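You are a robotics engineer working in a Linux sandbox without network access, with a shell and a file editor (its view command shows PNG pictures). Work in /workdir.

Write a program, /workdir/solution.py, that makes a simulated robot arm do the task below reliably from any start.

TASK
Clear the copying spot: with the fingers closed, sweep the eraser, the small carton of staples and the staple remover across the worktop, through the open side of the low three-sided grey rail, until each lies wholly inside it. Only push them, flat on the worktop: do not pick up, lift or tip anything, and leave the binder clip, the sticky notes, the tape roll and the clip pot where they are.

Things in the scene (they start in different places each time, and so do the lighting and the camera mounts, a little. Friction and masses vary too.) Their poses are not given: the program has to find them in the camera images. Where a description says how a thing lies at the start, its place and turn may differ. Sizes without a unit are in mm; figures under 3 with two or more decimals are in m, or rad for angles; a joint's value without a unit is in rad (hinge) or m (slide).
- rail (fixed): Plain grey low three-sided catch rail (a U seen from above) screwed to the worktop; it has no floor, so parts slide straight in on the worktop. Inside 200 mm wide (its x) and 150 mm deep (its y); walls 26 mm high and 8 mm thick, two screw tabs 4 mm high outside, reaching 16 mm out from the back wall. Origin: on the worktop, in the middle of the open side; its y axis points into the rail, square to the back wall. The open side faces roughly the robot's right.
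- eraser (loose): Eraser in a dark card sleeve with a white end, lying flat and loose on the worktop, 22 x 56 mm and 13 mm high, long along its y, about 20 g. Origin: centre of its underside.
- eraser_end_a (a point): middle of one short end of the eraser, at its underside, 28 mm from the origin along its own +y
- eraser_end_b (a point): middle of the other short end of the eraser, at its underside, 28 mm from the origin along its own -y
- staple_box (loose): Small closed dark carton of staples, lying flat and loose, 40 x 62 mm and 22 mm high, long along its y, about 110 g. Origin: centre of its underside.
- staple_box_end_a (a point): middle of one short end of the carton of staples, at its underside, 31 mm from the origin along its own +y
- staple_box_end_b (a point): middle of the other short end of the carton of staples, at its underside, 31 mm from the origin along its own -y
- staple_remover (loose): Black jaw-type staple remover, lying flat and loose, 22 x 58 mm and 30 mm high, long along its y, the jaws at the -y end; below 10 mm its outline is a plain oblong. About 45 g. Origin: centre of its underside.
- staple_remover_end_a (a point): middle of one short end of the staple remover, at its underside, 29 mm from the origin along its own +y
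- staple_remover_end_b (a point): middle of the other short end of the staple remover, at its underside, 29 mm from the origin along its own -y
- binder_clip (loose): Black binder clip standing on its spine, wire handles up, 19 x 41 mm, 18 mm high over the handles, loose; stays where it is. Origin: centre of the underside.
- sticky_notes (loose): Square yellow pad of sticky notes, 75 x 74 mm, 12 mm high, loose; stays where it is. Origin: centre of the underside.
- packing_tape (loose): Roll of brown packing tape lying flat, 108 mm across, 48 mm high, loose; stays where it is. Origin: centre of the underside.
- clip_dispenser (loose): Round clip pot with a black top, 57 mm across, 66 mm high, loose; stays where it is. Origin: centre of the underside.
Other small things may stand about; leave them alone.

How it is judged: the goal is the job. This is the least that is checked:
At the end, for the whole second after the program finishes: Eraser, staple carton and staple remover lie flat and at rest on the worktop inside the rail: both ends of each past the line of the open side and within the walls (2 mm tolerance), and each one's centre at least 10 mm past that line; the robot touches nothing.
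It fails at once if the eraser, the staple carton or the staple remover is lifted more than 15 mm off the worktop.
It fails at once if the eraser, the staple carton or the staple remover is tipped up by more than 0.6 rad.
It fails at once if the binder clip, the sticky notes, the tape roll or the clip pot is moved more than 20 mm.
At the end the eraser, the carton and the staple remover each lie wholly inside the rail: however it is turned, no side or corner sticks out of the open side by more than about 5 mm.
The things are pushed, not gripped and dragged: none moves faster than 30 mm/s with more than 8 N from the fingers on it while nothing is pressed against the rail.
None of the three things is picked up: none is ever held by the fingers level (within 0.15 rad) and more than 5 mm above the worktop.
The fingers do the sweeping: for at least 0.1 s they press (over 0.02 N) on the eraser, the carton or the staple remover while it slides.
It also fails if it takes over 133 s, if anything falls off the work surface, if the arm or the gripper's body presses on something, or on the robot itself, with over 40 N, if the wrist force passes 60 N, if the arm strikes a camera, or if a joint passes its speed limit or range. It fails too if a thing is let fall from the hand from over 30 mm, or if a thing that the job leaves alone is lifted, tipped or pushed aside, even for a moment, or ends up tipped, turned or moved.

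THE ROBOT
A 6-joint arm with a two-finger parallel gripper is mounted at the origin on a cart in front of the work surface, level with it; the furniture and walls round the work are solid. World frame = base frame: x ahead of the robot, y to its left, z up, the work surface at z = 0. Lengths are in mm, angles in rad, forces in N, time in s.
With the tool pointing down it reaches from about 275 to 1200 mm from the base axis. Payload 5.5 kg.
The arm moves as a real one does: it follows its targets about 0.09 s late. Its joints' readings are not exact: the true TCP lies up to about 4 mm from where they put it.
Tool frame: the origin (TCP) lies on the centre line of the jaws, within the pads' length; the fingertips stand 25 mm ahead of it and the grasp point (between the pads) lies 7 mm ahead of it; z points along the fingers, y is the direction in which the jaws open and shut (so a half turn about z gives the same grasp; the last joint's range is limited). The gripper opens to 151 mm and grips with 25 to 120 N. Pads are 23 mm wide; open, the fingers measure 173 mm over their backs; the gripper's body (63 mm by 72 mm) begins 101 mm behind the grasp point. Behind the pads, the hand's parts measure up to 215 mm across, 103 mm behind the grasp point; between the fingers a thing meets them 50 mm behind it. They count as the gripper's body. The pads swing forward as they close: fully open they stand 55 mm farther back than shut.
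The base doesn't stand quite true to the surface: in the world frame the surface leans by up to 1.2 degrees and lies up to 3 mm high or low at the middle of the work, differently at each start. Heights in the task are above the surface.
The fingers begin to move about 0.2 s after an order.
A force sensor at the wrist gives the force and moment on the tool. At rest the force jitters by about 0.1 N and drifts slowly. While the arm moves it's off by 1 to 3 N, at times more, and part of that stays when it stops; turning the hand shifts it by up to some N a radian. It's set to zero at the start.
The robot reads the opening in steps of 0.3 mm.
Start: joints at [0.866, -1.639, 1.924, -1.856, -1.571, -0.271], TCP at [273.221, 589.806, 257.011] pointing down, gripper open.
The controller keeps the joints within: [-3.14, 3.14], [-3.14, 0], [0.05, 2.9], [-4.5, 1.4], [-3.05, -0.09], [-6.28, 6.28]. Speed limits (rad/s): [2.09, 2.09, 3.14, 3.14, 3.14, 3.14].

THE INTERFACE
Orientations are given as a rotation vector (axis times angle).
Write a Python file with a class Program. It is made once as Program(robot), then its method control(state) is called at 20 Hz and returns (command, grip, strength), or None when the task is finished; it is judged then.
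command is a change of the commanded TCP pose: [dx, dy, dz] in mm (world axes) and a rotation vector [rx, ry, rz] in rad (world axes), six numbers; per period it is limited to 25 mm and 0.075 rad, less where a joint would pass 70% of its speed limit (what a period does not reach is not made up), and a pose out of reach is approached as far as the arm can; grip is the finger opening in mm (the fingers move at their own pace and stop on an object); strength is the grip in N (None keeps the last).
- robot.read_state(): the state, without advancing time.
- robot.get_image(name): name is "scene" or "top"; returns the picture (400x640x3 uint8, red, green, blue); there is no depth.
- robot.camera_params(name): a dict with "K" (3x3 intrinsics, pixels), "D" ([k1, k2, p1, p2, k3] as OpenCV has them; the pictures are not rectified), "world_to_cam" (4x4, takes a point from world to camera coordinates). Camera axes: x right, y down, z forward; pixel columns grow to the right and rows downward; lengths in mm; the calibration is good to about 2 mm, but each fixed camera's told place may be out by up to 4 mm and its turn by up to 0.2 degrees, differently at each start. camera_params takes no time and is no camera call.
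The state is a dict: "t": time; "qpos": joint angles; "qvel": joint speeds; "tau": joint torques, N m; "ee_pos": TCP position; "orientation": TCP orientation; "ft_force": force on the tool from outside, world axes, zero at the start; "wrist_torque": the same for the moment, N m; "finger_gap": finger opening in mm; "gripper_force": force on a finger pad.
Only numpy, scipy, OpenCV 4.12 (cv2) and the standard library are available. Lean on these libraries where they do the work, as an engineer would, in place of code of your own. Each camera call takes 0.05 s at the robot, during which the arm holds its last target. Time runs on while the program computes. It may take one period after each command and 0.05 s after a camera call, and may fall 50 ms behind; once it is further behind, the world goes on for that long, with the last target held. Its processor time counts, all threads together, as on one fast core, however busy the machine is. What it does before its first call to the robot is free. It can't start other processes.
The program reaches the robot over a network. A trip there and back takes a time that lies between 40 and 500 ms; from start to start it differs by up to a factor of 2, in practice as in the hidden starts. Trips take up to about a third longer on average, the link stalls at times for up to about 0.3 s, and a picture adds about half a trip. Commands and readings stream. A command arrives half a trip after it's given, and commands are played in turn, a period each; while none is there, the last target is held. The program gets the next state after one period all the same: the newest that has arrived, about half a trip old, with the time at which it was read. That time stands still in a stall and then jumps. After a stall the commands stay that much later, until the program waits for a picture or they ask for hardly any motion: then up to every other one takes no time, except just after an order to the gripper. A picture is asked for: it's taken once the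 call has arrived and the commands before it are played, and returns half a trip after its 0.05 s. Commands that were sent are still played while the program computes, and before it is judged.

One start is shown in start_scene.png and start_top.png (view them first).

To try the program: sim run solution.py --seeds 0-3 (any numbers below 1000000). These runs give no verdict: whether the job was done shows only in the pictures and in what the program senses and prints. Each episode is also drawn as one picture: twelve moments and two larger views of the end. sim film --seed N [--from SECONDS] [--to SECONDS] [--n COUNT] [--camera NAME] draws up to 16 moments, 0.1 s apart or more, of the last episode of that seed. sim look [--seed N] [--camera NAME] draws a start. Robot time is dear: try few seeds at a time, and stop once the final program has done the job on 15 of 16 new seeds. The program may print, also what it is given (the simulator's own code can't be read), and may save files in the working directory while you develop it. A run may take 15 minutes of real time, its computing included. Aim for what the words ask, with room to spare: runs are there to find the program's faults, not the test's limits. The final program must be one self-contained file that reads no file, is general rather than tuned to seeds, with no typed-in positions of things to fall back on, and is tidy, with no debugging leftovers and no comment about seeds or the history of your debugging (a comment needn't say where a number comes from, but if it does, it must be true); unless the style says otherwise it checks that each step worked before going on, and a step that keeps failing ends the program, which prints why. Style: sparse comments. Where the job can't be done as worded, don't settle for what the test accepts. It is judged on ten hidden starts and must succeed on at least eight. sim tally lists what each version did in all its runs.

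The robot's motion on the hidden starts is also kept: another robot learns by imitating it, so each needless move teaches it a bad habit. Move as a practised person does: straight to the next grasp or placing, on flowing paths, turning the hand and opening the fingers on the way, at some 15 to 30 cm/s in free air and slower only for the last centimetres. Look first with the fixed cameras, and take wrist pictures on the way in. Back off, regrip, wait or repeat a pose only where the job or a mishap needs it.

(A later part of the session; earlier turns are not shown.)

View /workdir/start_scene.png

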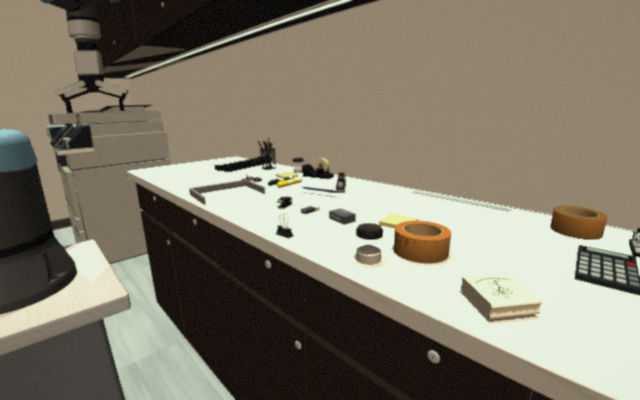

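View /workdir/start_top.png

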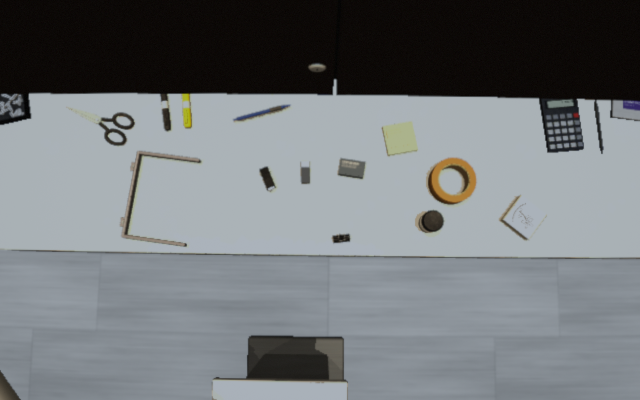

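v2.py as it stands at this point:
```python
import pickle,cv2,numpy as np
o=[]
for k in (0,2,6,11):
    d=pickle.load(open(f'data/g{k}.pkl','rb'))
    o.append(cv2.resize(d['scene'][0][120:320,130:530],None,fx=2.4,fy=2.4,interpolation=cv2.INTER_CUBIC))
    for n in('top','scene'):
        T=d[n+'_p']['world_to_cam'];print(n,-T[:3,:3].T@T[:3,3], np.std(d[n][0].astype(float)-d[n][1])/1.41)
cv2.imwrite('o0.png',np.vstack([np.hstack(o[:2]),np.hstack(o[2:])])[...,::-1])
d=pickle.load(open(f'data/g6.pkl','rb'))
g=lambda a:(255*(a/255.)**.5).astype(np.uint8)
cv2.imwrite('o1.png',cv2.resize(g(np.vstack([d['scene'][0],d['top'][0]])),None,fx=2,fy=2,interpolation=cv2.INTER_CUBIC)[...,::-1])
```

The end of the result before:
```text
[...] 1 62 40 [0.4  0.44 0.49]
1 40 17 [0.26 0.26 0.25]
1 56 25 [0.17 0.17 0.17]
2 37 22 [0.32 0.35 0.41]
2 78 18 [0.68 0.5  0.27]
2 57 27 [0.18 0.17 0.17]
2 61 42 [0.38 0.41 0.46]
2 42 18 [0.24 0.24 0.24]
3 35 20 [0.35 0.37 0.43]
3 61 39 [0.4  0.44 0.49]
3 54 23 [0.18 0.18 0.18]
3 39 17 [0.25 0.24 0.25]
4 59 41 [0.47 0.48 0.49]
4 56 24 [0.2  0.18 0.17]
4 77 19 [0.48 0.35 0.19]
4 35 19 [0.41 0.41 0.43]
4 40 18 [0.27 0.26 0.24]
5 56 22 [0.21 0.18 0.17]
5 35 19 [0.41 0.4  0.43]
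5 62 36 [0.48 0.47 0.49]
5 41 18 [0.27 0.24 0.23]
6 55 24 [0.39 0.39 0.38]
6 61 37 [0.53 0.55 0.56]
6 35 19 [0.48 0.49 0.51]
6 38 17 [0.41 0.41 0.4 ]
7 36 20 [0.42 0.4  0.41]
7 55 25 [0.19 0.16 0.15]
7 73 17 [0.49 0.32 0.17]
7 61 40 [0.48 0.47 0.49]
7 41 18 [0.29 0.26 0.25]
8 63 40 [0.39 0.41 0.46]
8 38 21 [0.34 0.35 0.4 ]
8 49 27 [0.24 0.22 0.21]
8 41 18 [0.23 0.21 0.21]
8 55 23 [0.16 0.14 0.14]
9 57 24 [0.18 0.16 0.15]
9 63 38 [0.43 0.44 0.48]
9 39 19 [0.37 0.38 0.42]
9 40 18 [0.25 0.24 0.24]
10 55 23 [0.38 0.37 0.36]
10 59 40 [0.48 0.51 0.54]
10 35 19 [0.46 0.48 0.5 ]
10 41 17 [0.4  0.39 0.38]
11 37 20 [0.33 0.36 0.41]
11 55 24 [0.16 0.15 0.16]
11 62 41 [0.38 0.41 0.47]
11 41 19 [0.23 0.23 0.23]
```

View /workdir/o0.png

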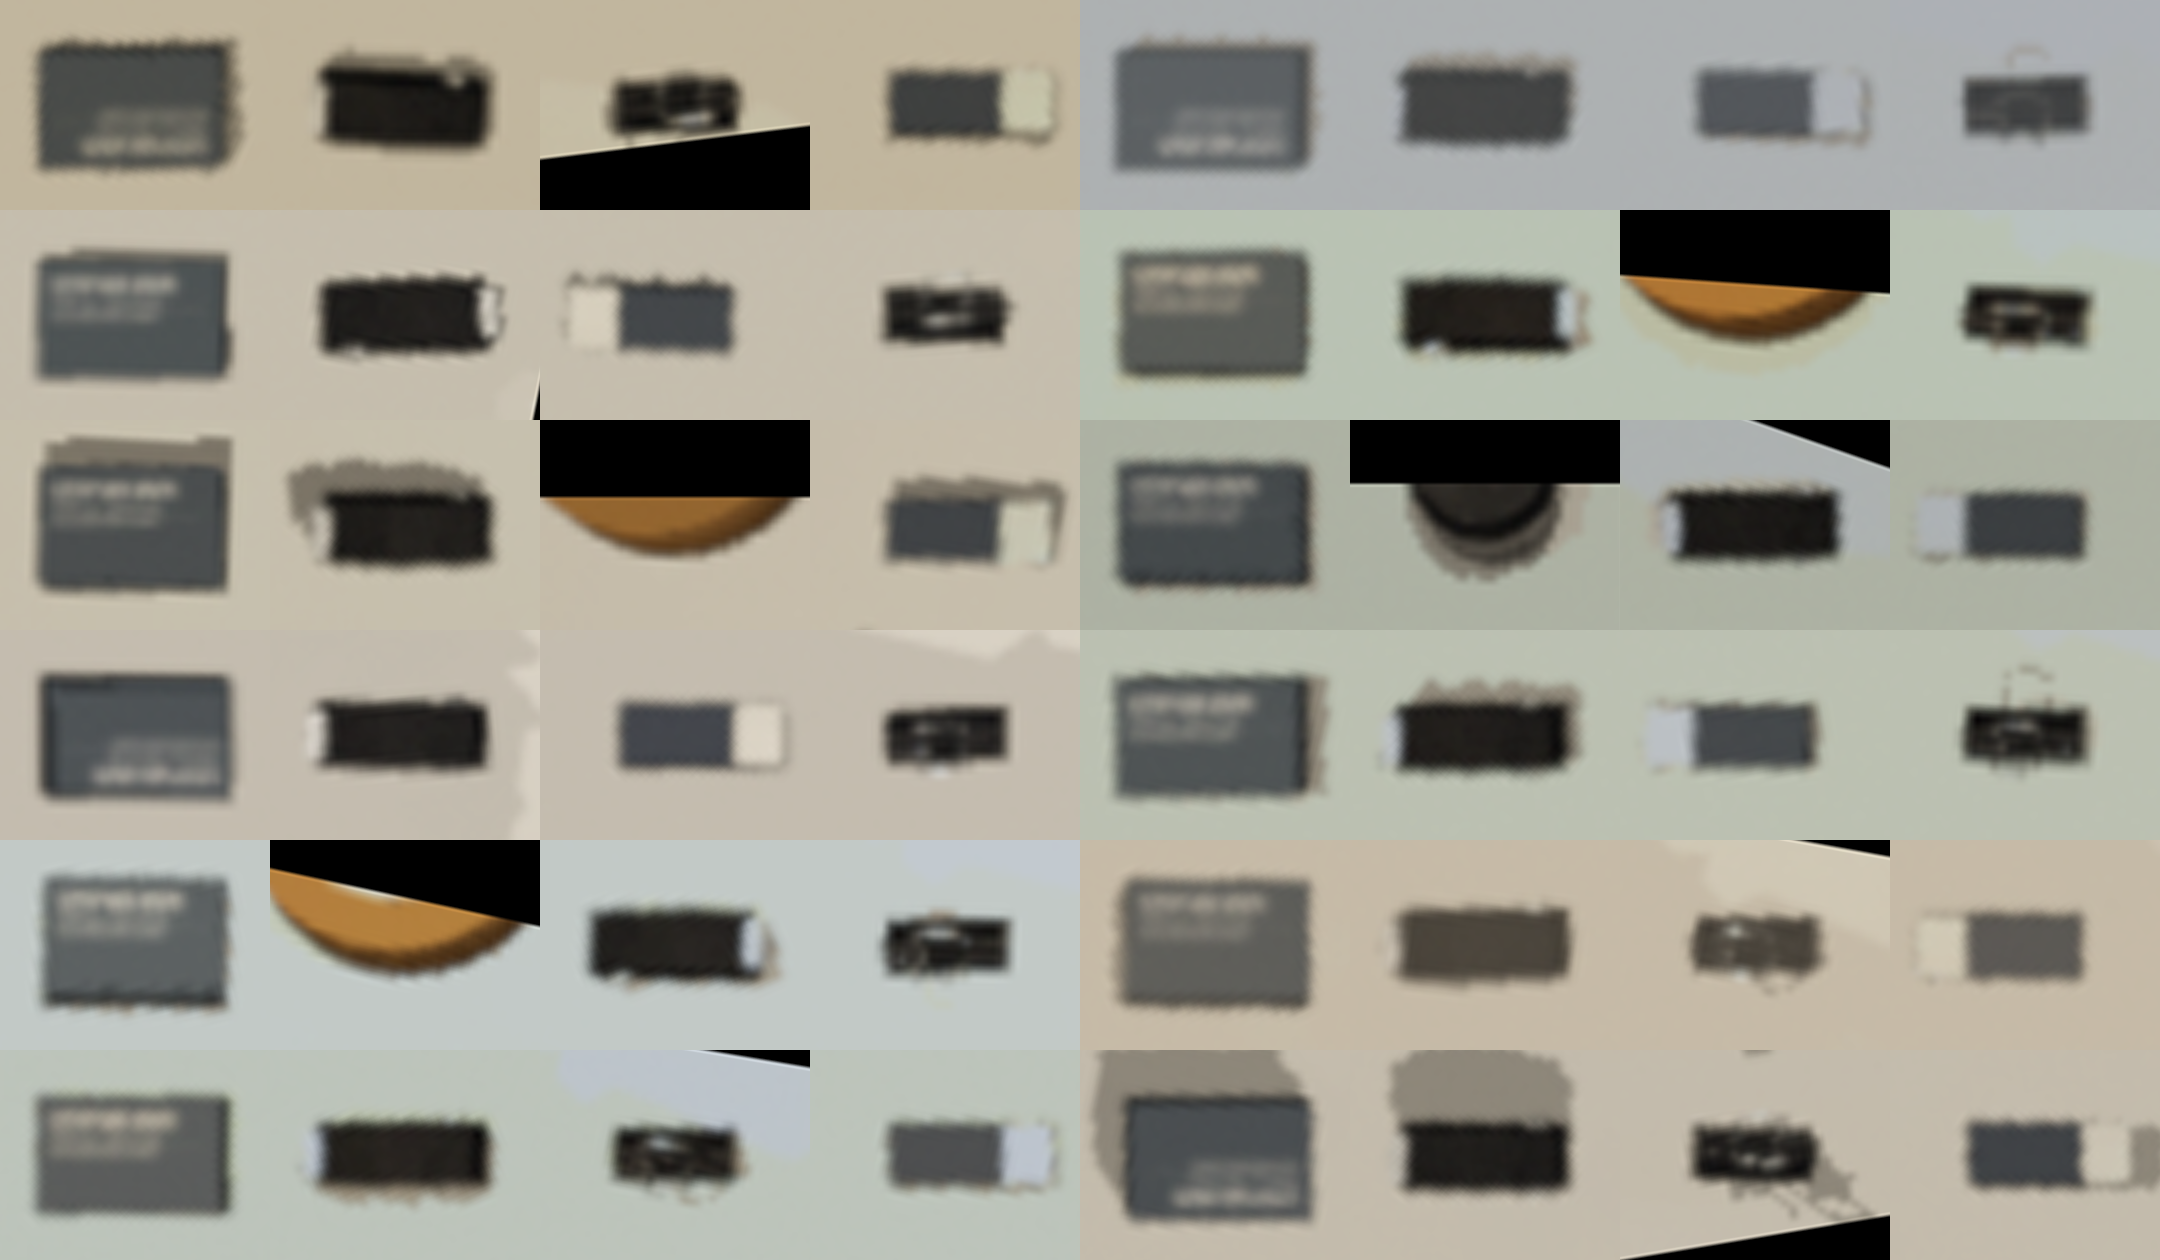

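```bash
cd /workdir; cat > p1.py <<'E'
"""Sweep the eraser, the staple carton and the staple remover into the rail with closed fingers.

The top camera gives a map of the worktop. Each part is driven along a planned curve with one
side flat against the fingers. The worktop's height and the cameras' mounting errors come from
matching the things on the worktop, the fingertips and the wrist cap between cameras and arm.

Points in the plane are complex numbers, x + iy, in mm.
"""
from dataclasses import dataclass, replace

import cv2
import numpy as np
from scipy.interpolate import BSpline
from scipy.ndimage import gaussian_filter1d
from scipy.optimize import least_squares
from scipy.spatial.transform import Rotation

cv2.setNumThreads(1)

PERIOD = 0.05
TIP_AHEAD = 25.0
FINGER_HALF = 11.5
CAP_HEIGHT, CAP_RADIUS = 425.0, 43.0  # blue cap on the wrist, above the TCP

SIZES = {"remover": (58, 22, 30), "carton": (62, 40, 22), "eraser": (56, 22, 13),
         "clip": (41, 19, 18), "notes": (75, 74, 12)}
PARTS = ("remover", "carton", "eraser")
DARK_LENGTH = {"remover": 54, "carton": 62, "eraser": 38, "clip": 41}
RAIL_HALF, RAIL_DEPTH, RAIL_WALL, RAIL_HEIGHT = 100, 150, 8, 26
TAPE_RADIUS, TAPE_HEIGHT = 54, 48
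POT_RADIUS, POT_LID_HEIGHT = 28.5, 58

# The map has 1 mm cells, with rows along x and columns along y.
MAP_ORIGIN, MAP_SHAPE, MAP_HEIGHT = 300 - 650j, (620, 1300), 13.0


class Failure(Exception):
    pass


def xyz(points, z):
    points = np.asarray(points)
    return np.stack(np.broadcast_arrays(points.real, points.imag, z), -1).astype(float)


def to_cells(points):
    points = np.asarray(points) - MAP_ORIGIN
    return np.stack([points.imag, points.real], -1)


def from_cells(cells):
    cells = np.asarray(cells, float)
    return MAP_ORIGIN + cells[..., 1] + 1j * cells[..., 0]


def oblong(length, width):
    return np.array([1, -1, -1, 1]) * length / 2 + 1j * np.array([1, 1, -1, -1]) * width / 2


def circle(centre, radius):
    return centre + radius * np.exp(2j * np.pi * np.arange(32) / 32)


def prism(outline, bottom, top):
    return np.vstack([xyz(outline, bottom), xyz(outline, top)])


def paint(image, outline, value):
    cv2.fillPoly(image, [np.rint(to_cells(outline)).astype(np.int32)], value)


def sample(image, uv):
    uv = np.asarray(uv, np.float32)
    flat = uv.reshape(-1, uv.shape[-2], 2)
    values = cv2.remap(image, flat, None, cv2.INTER_LINEAR, borderMode=cv2.BORDER_REPLICATE)
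    return values.reshape(uv.shape[:-1] + image.shape[2:])


def blobs(mask, smallest):
    found = cv2.findContours(mask.astype(np.uint8), cv2.RETR_LIST, cv2.CHAIN_APPROX_SIMPLE)[0]
    return [c for c in found if -cv2.contourArea(c, oriented=True) > smallest]


def bounding_oblong(contour):
    corners = from_cells(cv2.boxPoints(cv2.minAreaRect(contour)))
    short, long = sorted([corners[1] - corners[0], corners[2] - corners[1]], key=abs)
    return corners.mean(), np.angle(long), abs(long), abs(short)


@dataclass(frozen=True)
class Thing:
    name: str
    centre: complex
    angle: float

    def place(self, local):
        return self.centre + np.exp(1j * self.angle) * np.asarray(local)

    def local(self, points):
        return (points - self.centre) * np.exp(-1j * self.angle)

    def outline(self, margin=0.0):
        length, width, _ = SIZES[self.name]
        return self.place(oblong(length + 2 * margin, width + 2 * margin))


class Rail(Thing):
    """The local real axis points from the middle of the open side into the rail."""

    def walls(self, margin=0.0):
        middle = RAIL_HALF + RAIL_WALL / 2
        side = oblong(RAIL_DEPTH + RAIL_WALL + 2 * margin, RAIL_WALL + 2 * margin)
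        side += (RAIL_DEPTH + RAIL_WALL) / 2
        back = oblong(RAIL_WALL + 2 * margin, middle) + RAIL_DEPTH + RAIL_WALL / 2
        return [self.place(w) for s in (1j, -1j) for w in (side + s * middle, back + s * middle / 2)]

    def holds(self, part):
        corners = self.local(part.outline())
        return (corners.real.min() > 5 and corners.real.max() < RAIL_DEPTH + RAIL_WALL
                and np.abs(corners.imag).max() < RAIL_HALF + RAIL_WALL)


@dataclass(frozen=True)
class Camera:
    K: np.ndarray
    D: np.ndarray
    R: np.ndarray
    eye: np.ndarray

    @classmethod
    def from_params(cls, params):
        T = np.asarray(params["world_to_cam"], float)
        return cls(np.asarray(params["K"], float), np.asarray(params["D"], float),
                   T[:3, :3], -T[:3, :3].T @ T[:3, 3])

    def corrected(self, error):
        return replace(self, eye=self.eye + error[:3], R=self.R @ cv2.Rodrigues(error[3:])[0])

    def project(self, points):
        local = (np.reshape(points, (-1, 3)) - self.eye) @ self.R.T
        return cv2.projectPoints(local, np.zeros(3), np.zeros(3), self.K, self.D)[0][:, 0]

    def slide(self, points, z_from, z_to):
        """Move points along their lines of sight to another height."""
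        foot = complex(*self.eye[:2])
        return foot + (points - foot) * (self.eye[2] - z_to) / (self.eye[2] - z_from)

    def rectify(self, image, z=MAP_HEIGHT, origin=MAP_ORIGIN, shape=MAP_SHAPE):
        plane = self.R @ np.column_stack([(0, 1, 0), (1, 0, 0), xyz(origin, z) - self.eye])
        grid = cv2.initUndistortRectifyMap(self.K, self.D, np.linalg.inv(plane), np.eye(3),
                                           shape[::-1], cv2.CV_32FC1)
        return cv2.remap(image.astype(np.float32), *grid, cv2.INTER_LINEAR)


def silhouette(camera, solids):
    """Points, about a pixel apart, and outward normals on the outlines of convex solids."""
    points, normals = [], []
    for solid in solids:
        hull = cv2.convexHull(camera.project(solid).astype(np.float32))[:, 0]
        for a, b in zip(hull, np.roll(hull, -1, 0)):
            length = np.linalg.norm(b - a)
            count = int(round(length))
            if count:
                points.append(a + np.outer((np.arange(count) + 0.5) / count, b - a))
                normals.append(np.tile((b - a)[::-1] * (1, -1) / length, (count, 1)))
    return np.vstack(points), np.vstack(normals)


def match_outline(feature, points, normals, reach, step=0.2):
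    """The pixel shift at which the feature drops most across the outline, and that drop."""
    steps = np.arange(-reach, reach + step / 2, step)
    shifts = np.stack(np.meshgrid(steps, steps), -1).reshape(-1, 1, 2).astype(np.float32)
    inner, outer = np.float32(points - 0.7 * normals), np.float32(points + 0.7 * normals)
    drop = (sample(feature, inner + shifts) - sample(feature, outer + shifts)).mean(1)
    return shifts[drop.argmax(), 0], drop.max()


def darkness(grey):
    """Saturates on dark things and responds only weakly to shadows."""
    return np.clip(-np.log(np.clip(grey, 0.35, 1.0)), 0, 1).astype(np.float32)


def warmth(tone):
    """High on yellow and orange, zero on the worktop and in shadows."""
    return np.clip(1 - tone[..., 2] / (tone[..., 0] + 1e-3), 0, 1).astype(np.float32)


class Worktop:
    """What the top camera shows of the worktop, in the frame of its told calibration."""

    def __init__(self, camera, image):
        self.camera = camera
        view = camera.rectify(image)
        self.rail = self.find_rail(view.mean(2))
        inside = to_cells(self.rail.place(np.add.outer(np.arange(-300, 140, 10), 10j * np.arange(-8, 9))))
        self.bare_cells = inside.reshape(1, -1, 2)
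        tone = self.normalise(view)
        grey = tone.mean(2)
        self.front, self.back = self.find_edges(grey)
        self.on_top = np.zeros(MAP_SHAPE, np.uint8)
        self.on_top[int(self.front - MAP_ORIGIN.real) + 3:int(self.back - MAP_ORIGIN.real) - 3] = 1
        for wall in self.rail.walls(3):
            paint(self.on_top, wall, 0)
        self.parts = self.find_things(tone, PARTS + ("clip",))
        self.clip = self.parts.pop("clip", None)
        self.find_obstacles(tone)

    def normalise(self, view):
        bare = sample(view, self.bare_cells)[0]
        lit = bare[bare.sum(1) >= 0.9 * np.percentile(bare.sum(1), 85)]
        return view / np.median(lit, 0)

    def find_rail(self, grey):
        scale, half = 3, 60
        small = cv2.resize(grey, None, fx=1 / scale, fy=1 / scale, interpolation=cv2.INTER_AREA)
        closed = cv2.morphologyEx(small, cv2.MORPH_CLOSE, np.ones((13, 13)))
        ridges = np.minimum(1 - small / (closed + 1), 0.4)
        best = (0.0, None)
        for angle in np.pi / 2 + np.arange(-0.6, 0.61, 0.04):
            middle = np.exp(1j * angle) * RAIL_DEPTH / 2
            template = np.zeros((2 * half * scale,) * 2, np.float32)
            for wall in Rail("rail", MAP_ORIGIN + half * scale * (1 + 1j) - middle, angle).walls(2):
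                paint(template, wall, 1)
            template = cv2.resize(template, (2 * half,) * 2, interpolation=cv2.INTER_AREA)
            template -= cv2.blur(template, (11, 11))
            fit = cv2.filter2D(ridges, -1, template) / np.maximum(template, 0).sum()
            _, score, _, cell = cv2.minMaxLoc(fit)
            if score > best[0]:
                best = (score, Rail("rail", from_cells(scale * np.array(cell)) - middle, angle))
        self.rail_score = best[0]
        if best[0] < 0.08:
            raise Failure("the rail is not in the top picture")
        return best[1]

    def refine_rail(self, image):
        grey = image.astype(np.float32).mean(2)
        feature = darkness(grey / np.median(sample(grey, self.camera.project(xyz(from_cells(self.bare_cells), 0)))))
        best = (0.0, self.rail)
        for turn in np.arange(-0.04, 0.041, 0.008):
            pivot = self.rail.place(RAIL_DEPTH * 0.7)
            rail = Rail("rail", pivot + (self.rail.centre - pivot) * np.exp(1j * turn), self.rail.angle + turn)
            outline = silhouette(self.camera, [prism(w, 0, RAIL_HEIGHT) for w in rail.walls()])
            shift, score = match_outline(feature, *(a[::2] for a in outline), 3, 0.25)
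            if score > best[0]:
                best = (score, rail, shift)
        _, rail, shift = best
        uv = self.camera.project(xyz(rail.centre + np.array([0, 1, 1j]), MAP_HEIGHT))
        self.rail = replace(rail, centre=rail.centre + complex(*np.linalg.solve((uv[1:] - uv[0]).T, shift)))

    def find_edges(self, grey):
        rows = np.median(grey[:, ::8], 1)
        start = int(to_cells(self.rail.centre)[1])
        off = np.flatnonzero(rows < 0.94 * rows[start])
        front, back = max(off[off < start], default=0), min(off[off > start], default=len(rows))
        return MAP_ORIGIN.real + front, MAP_ORIGIN.real + back

    def find_things(self, tone, names):
        """Dark oblongs, each taken at the grey level at which it best has its known size."""
        grey = np.where(self.on_top, tone.mean(2), 1).astype(np.float32)
        found = {}
        for name in names:
            options = [self.judge(name, contour, grey) for level in np.arange(0.25, 0.8, 0.05)
                       for contour in blobs(grey < level, 400)]
            misfit, thing = min(options, key=lambda o: o[0], default=(np.inf, None))
            self.misfits[name] = sorted((round(m, 1), np.round(t.centre)) for m, t in options if t and (t is thing or abs(t.centre - thing.centre) > 20))[:2]
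            if misfit < 9:
                found[name] = thing
                paint(grey, thing.outline(1), 1)
        return found

    misfits = {}

    def judge(self, name, contour, grey):
        centre, angle, length, width = bounding_oblong(contour)
        full, breadth, height = SIZES[name]
        dark = DARK_LENGTH[name]
        lean = self.camera.slide(centre, height, 0) - centre
        lean = 0.8 * lean * np.exp(-1j * angle)
        misfit = np.hypot(length + 1 - dark - abs(lean.real), width + 1 - breadth - abs(lean.imag))
        if misfit > 12:
            return np.inf, None
        misfit += 15 * (1 - cv2.contourArea(contour) / (length * width))
        thing = Thing(name, self.camera.slide(centre, MAP_HEIGHT, height / 2), angle)

        def patch(first, last):
            grid = np.add.outer(np.linspace(first, last, 7), 1j * np.linspace(-5, 5, 5))
            return sample(grey, to_cells(centre + np.exp(1j * angle) * grid))

        if name == "eraser":
            body = patch(-13, 13)
            misfit += 40 * body.std()
        if dark < full:
            near, far = length / 2 + 3, length / 2 + max(3, full - dark - 6)
            ahead, behind = patch(near, far).mean(), patch(-near, -far).mean()
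            angle += np.pi * (behind > ahead)
            thing = Thing(name, thing.centre + np.exp(1j * angle) * (full - dark) / 2, angle)
            if name == "eraser" and max(ahead, behind) < 1.015:
                misfit += 1.5
        return misfit, thing

    def find_obstacles(self, tone):
        grey = tone.mean(2)
        free = self.on_top.copy()
        for outline in self.rail.walls(8) + [part.outline(7) for part in self.parts.values()]:
            paint(free, outline, 0)
        self.notes = self.tape = None
        self.tall = [self.clip.outline(2)] if self.clip else []
        mask = ((grey < 0.52) | (warmth(tone) > 0.17)) & (free > 0)
        mask = cv2.morphologyEx(mask.astype(np.uint8), cv2.MORPH_OPEN, np.ones((3, 3)))
        for contour in blobs(mask, 80):
            centre, angle, length, width = bounding_oblong(contour)
            fill = cv2.contourArea(contour) / (length * width)
            if 68 < width and length < 85 and fill > 0.88:
                self.notes = Thing("notes", self.camera.slide(centre, MAP_HEIGHT, 6), angle)
            elif 100 < width and length < 135 and 0.72 < fill < 0.85:
                self.tape = self.camera.slide(centre, MAP_HEIGHT, TAPE_HEIGHT / 2)
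                self.tall.append(circle(self.tape, TAPE_RADIUS))
            else:
                hull = from_cells(cv2.convexHull(contour)[:, 0])
                self.tall.append(hull)
                # Only the lid of the clear pot shows, displaced by its height.
                if 50 < width and length < 80:
                    self.tall.append(self.camera.slide(hull, MAP_HEIGHT, POT_LID_HEIGHT))


class Calibration:
    """Estimates both cameras' errors, the worktop's plane and the arm's offset together."""

    SPREAD = np.array(2 * ([2.0] * 3 + [0.0017] * 3) + [2.0, 0.012, 0.012] + [1.7] * 3)

    def __init__(self, top, scene, worktop, scene_image):
        self.top, self.scene = top, scene
        self.middle = worktop.rail.place(-150)
        self.errors = np.zeros(len(self.SPREAD))
        self.landmarks, self.tips, self.caps = [], [], []
        bare = sample(scene_image.astype(np.float32), scene.project(xyz(from_cells(worktop.bare_cells), 0)))
        self.white = np.median(bare, 0)
        self.backdrop = scene_image / self.white
        self.match_landmarks(worktop)

    def locate(self, points, errors):
        """True positions of map points given with their heights above the worktop."""
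        camera = self.top.corrected(errors[:6])
        rays = (points - self.top.eye) @ self.top.R.T @ camera.R
        normal = np.array([-errors[13], -errors[14], 1])
        level = errors[12] + normal @ xyz(self.middle, 0) + points[:, 2]
        return camera.eye + rays * ((level - normal @ camera.eye) / (rays @ normal))[:, None]

    def to_arm(self, points, height):
        """Where the arm has to read for it to be at these map points, above the worktop."""
        true = self.locate(xyz(np.atleast_1d(points), MAP_HEIGHT), self.errors)
        true[:, 2] += height - MAP_HEIGHT
        return true - self.errors[15:]

    def residuals(self, scaled):
        errors = scaled * self.SPREAD
        top, scene = self.top.corrected(errors[:6]), self.scene.corrected(errors[6:12])
        points, seen = map(np.array, zip(*self.landmarks))
        misses = [(scene.project(self.locate(points, errors)) - seen) / 0.4]
        for camera, sightings, noise in ((scene, self.tips, 0.3), (top, self.caps, 0.6)):
            misses += [(camera.project(point + errors[15:]) - uv) / noise for point, uv in sightings]
        misses = np.vstack(misses).ravel()
        return np.r_[misses / (1 + (misses / 2) ** 2) ** 0.3, scaled]

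    def solve(self):
        self.errors = least_squares(self.residuals, self.errors / self.SPREAD, ftol=1e-4).x * self.SPREAD

    def match_landmarks(self, worktop):
        dark, warm = darkness(self.backdrop.mean(2)), np.minimum(warmth(self.backdrop) * 2.5, 1)
        walls = [prism(wall, 0, RAIL_HEIGHT) for wall in worktop.rail.walls()]
        models = [(walls[:2], dark), (walls[2:], dark)]
        for name, part in worktop.parts.items():
            length, width, height = SIZES[name]
            body = oblong(DARK_LENGTH[name], width) - (length - DARK_LENGTH[name]) / 2
            models.append(([prism(part.place(body), 0, height)], dark))
        if worktop.notes:
            models.append(([prism(worktop.notes.outline(), 0, SIZES["notes"][2])], warm))
        if worktop.tape:
            models.append(([prism(circle(worktop.tape, TAPE_RADIUS), 0, TAPE_HEIGHT)], warm))
        for reach, step in ((6, 0.5), (2, 0.125)):
            camera = self.scene.corrected(self.errors[6:12])
            self.landmarks = []
            self.dbg = []
            for solids, feature in models:
                outline = silhouette(camera, [self.locate(s, self.errors) for s in solids])
                shift, score = match_outline(feature, *outline, reach, step)
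                self.dbg.append((outline[0] + shift, score))
                if score > 0.15:
                    centre = np.vstack(solids).mean(0, keepdims=True)
                    self.landmarks.append((centre[0], camera.project(self.locate(centre, self.errors))[0] + shift))
            if len(self.landmarks) < 4:
                raise Failure("too few things match between the two cameras to find the worktop's height")
            self.solve()

    def clutter(self, tip):
        """How much of the scene picture round a fingertip position is taken up by dark things."""
        u, v = np.rint(self.scene.corrected(self.errors[6:12]).project(tip)[0]).astype(int)
        window = self.backdrop[max(v - 9, 0):v + 8, max(u - 10, 0):u + 11]
        return np.mean(window.mean(2) < 0.55) if window.size else 1.0

    def see_tip(self, image, tcp, yaw):
        camera = self.scene.corrected(self.errors[6:12])
        tip = tcp - (0, 0, TIP_AHEAD)
        post = prism(np.exp(1j * yaw) * oblong(2 * FINGER_HALF, 2 * FINGER_HALF), 0, 30)
        points, normals = silhouette(camera, [post + tip + self.errors[15:]])
        lower = normals[:, 1] > -0.5
        grey = (image / self.white).mean(2)
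        feature = np.clip(1 - grey / np.maximum(self.backdrop.mean(2), 0.55), 0, 1).astype(np.float32)
        shift, score = match_outline(feature, points[lower], normals[lower], 6, 0.15)
        self.tipdbg = (points[lower] + shift, score)
        if score < 0.2:
            return False
        self.tips.append((tip, camera.project(tip + self.errors[15:])[0] + shift))
        return True

    def see_cap(self, image, tcp):
        camera = self.top.corrected(self.errors[:6])
        cap = tcp + (0, 0, CAP_HEIGHT)
        rim = xyz(circle(0, CAP_RADIUS), 0) + cap + self.errors[15:]
        colour = image.astype(np.float32)
        feature = np.clip((colour[..., 2] - colour[..., 0]) / 40, 0, 1)
        shift, score = match_outline(feature, *silhouette(camera, [rim]), 6, 0.25)
        self.capdbg = (silhouette(camera, [rim])[0] + shift, score)
        if score < 0.25:
            return False
        self.caps.append((cap, camera.project(cap + self.errors[15:])[0] + shift))
        return True
E
sed -i 's/^        inside = to_cells(self.rail.place/        inside = to_cells(self.rail.place/; s/^        tone = self.normalise(view)$/        self.refine_rail(image)\n        tone = self.normalise(view)/' p1.py
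cat > t1.py <<'E'
from p1 import *
import pickle,time,sys
np.set_printoptions(suppress=True,precision=2,linewidth=170)
O=[];S=[]
for k in range(12):
    d=pickle.load(open(f'data/g{k}.pkl','rb'));t=time.process_time()
    top,sc=Camera.from_params(d['top_p']),Camera.from_params(d['scene_p'])
    w=Worktop(top,d['top'][0]);t1=time.process_time();c=Calibration(top,sc,w,d['scene'][0]);t2=time.process_time()
    print(k,round(t1-t,2),round(t2-t1,2),round(w.rail_score,2),w.front,w.back,{n:[float(x[0]) for x in m] for n,m in w.misfits.items()})
    r=sc.corrected(c.errors[6:12]).project(c.locate(np.array([l[0] for l in c.landmarks]),c.errors))-[l[1] for l in c.landmarks]
    print('  u',r[:,0],'v',r[:,1],'s',np.array([x[1] for x in c.dbg]),c.errors[12],np.degrees(c.errors[13:15]))
    v=np.ascontiguousarray(top.rectify(d['top'][0]).astype(np.uint8))
    for ol,col in [(p.outline(),cc) for p,cc in zip(w.parts.values(),[(255,0,0),(0,255,0),(0,0,255)])]+[(x,(255,0,255)) for x in w.tall+w.rail.walls()]+([(w.notes.outline(),(0,160,255))] if w.notes else []):
        cv2.polylines(v,[np.rint(to_cells(ol)*8).astype(np.int32)],True,col,1,cv2.LINE_AA,3)
    O.append(v[130:530,130:1070][::-1,::-1])
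    s=cv2.resize(d['scene'][0][150:290,160:480],None,fx=3,fy=3,interpolation=cv2.INTER_CUBIC)
    for p,_ in c.dbg:
        for u in p: s[tuple(np.clip(((u-(160,150)+.5)*3).astype(int)[::-1],0,(419,959)))]=(255,0,0)
    S.append(s)
for j in range(2):
    cv2.imwrite(f'o{j}.png',np.vstack([np.hstack(O[6*j+i:6*j+i+2]) for i in (0,2,4)])[...,::-1])
cv2.imwrite(f'o2.png',np.vstack([np.hstack(S[i:i+2]) for i in (0,2,10)])[...,::-1])
E
OPENBLAS_NUM_THREADS=1 python3 t1.py
```

```text
0 2.74 0.23 0.31 444.0 834.0 {'remover': [2.8, 9.4], 'carton': [1.8, 14.1], 'eraser': [2.2, 13.1], 'clip': [2.6, 11.1]}
  u [ 0.14  0.65 -0.96 -0.22 -0.47  0.04  0.18] v [ 0.24  0.02 -1.54  0.57 -0.58 -0.01  0.04] s [0.28 0.27 0.25 0.38 0.3  0.45 0.51] -0.49078147378328424 [-0.75 -0.05]
1 3.43 0.18 0.27 449.0 848.0 {'remover': [2.6, 9.0], 'carton': [1.7], 'eraser': [2.4, 12.2], 'clip': [2.6]}
  u [ 0.16  0.27  0.06 -0.28 -0.13 -0.69  0.52] v [ 0.01  0.13 -0.64  0.49  0.29 -0.67  0.48] s [0.28 0.27 0.29 0.33 0.35 0.28 0.4 ] 2.0125792836738596 [0.28 0.85]
2 1.19 0.2 0.26 450.0 851.0 {'remover': [3.2, 10.1], 'carton': [3.2], 'eraser': [6.0, 12.9], 'clip': [3.6]}
  u [-0.1   0.6  -0.21 -0.51  1.49 -0.18  0.47] v [ 0.26  0.05 -0.29 -0.1  -0.11  0.04  0.01] s [0.31 0.3  0.39 0.37 0.34 0.35 0.49] -1.1044708312398863 [0.42 0.75]
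3 1.8 0.18 0.28 445.0 836.0 {'remover': [2.1, 7.8], 'carton': [1.1, 14.8], 'eraser': [1.5, 9.4], 'clip': [1.8, 14.4]}
  u [-0.32  0.72 -0.42 -0.04  0.01 -0.06  0.49] v [ 0.09  0.15  0.08 -0.45 -1.22  0.45 -0.1 ] s [0.28 0.31 0.33 0.29 0.27 0.44 0.57] -1.1859508349767254 [0.8  0.14]
4 2.01 0.15 0.3 443.0 832.0 {'remover': [3.3, 9.3], 'carton': [1.6, 18.2], 'eraser': [3.8, 11.5], 'clip': [2.0, 13.8]}
  u [ 0.13 -0.36  0.37 -0.29  0.97 -0.3   0.01] v [ 0.1  -0.1   0.69  0.12 -0.79 -0.19  0.24] s [0.3  0.22 0.32 0.4  0.28 0.34 0.41] 1.3595820106770315 [-0.31 -0.41]
5 3.55 0.21 0.29 445.0 851.0 {'remover': [3.1, 10.0], 'carton': [0.8, 14.7], 'eraser': [2.2, 12.4], 'clip': [2.9]}
  u [-0.27  0.44 -0.86 -0.05  0.8   0.49 -0.3 ] v [-0.02  0.15  0.56  0.14 -0.47 -0.09 -0.06] s [0.31 0.31 0.35 0.45 0.28 0.4  0.43] 0.746163046900674 [0.14 0.95]
6 1.03 0.16 0.28 447.0 847.0 {'remover': [1.7, 9.1], 'carton': [1.4, 14.8], 'eraser': [3.9, 7.6], 'clip': [1.9]}
  u [ 0.2   0.48 -0.35  0.04 -1.02 -0.21  0.39] v [ 0.26 -0.02  0.16  0.16 -0.19 -0.23  0.02] s [0.29 0.29 0.3  0.36 0.32 0.39 0.53] 1.5088078299774188 [-0.32 -0.03]
7 1.42 0.3 0.28 445.0 857.0 {'remover': [2.3, 8.8], 'carton': [1.5, 14.5], 'eraser': [2.0, 10.8], 'clip': [2.4, 13.5]}
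  u [ 0.05  1.35 -0.85 -0.35 -0.37  0.1   0.64] v [ 0.2   0.03 -2.    0.27 -0.24  0.07 -0.03] s [0.25 0.23 0.27 0.31 0.26 0.27 0.43] 0.3174946539940304 [-0.67 -0.38]
8 2.81 0.19 0.31 448.0 839.0 {'remover': [2.3, 9.1], 'carton': [1.2, 14.2], 'eraser': [2.2, 11.4], 'clip': [3.0]}
  u [-0.18  0.29 -0.08  0.15 -0.51 -0.13  0.59] v [-0.07  0.36 -0.03  0.15 -0.41 -0.12  0.17] s [0.33 0.29 0.34 0.44 0.29 0.29 0.42] 0.3095844458111053 [0.4  0.96]
9 1.54 0.18 0.3 452.0 866.0 {'remover': [2.6, 9.6], 'carton': [2.5, 14.2], 'eraser': [3.1, 10.6], 'clip': [1.9, 9.4]}
  u [ 0.34  1.18 -0.79  0.04 -0.11 -0.18  0.25] v [-0.46  0.23 -0.29  0.32  0.2  -0.35  0.25] s [0.32 0.28 0.41 0.45 0.43 0.37 0.5 ] 0.15352247689090434 [-0.01 -0.14]
10 1.53 0.17 0.28 447.0 841.0 {'remover': [3.1, 9.5], 'carton': [1.7, 14.9], 'eraser': [1.8, 11.6], 'clip': [3.4, 9.2]}
  u [ 0.15  0.45 -0.65 -0.21  0.07 -0.31  0.3 ] v [-0.11  0.37  0.24 -0.01  0.14 -0.53  0.11] s [0.21 0.16 0.29 0.32 0.36 0.4  0.49] 2.0409702459680097 [-0.17  0.53]
11 2.6 0.25 0.23 441.0 852.0 {'remover': [2.0, 7.2], 'carton': [1.7, 14.8], 'eraser': [2.9, 11.6], 'clip': [2.4, 10.7]}
  u [-0.03  1.17 -0.68 -0.12 -0.11 -0.05  0.41] v [-0.06 -0.21 -0.85  0.3  -0.23  0.24  0.1 ] s [0.29 0.33 0.35 0.39 0.27 0.36 0.45] -2.127794637445713 [ 0.55 -0.59]
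```

View /workdir/o0.png

View /workdir/o1.png

View /workdir/o2.png

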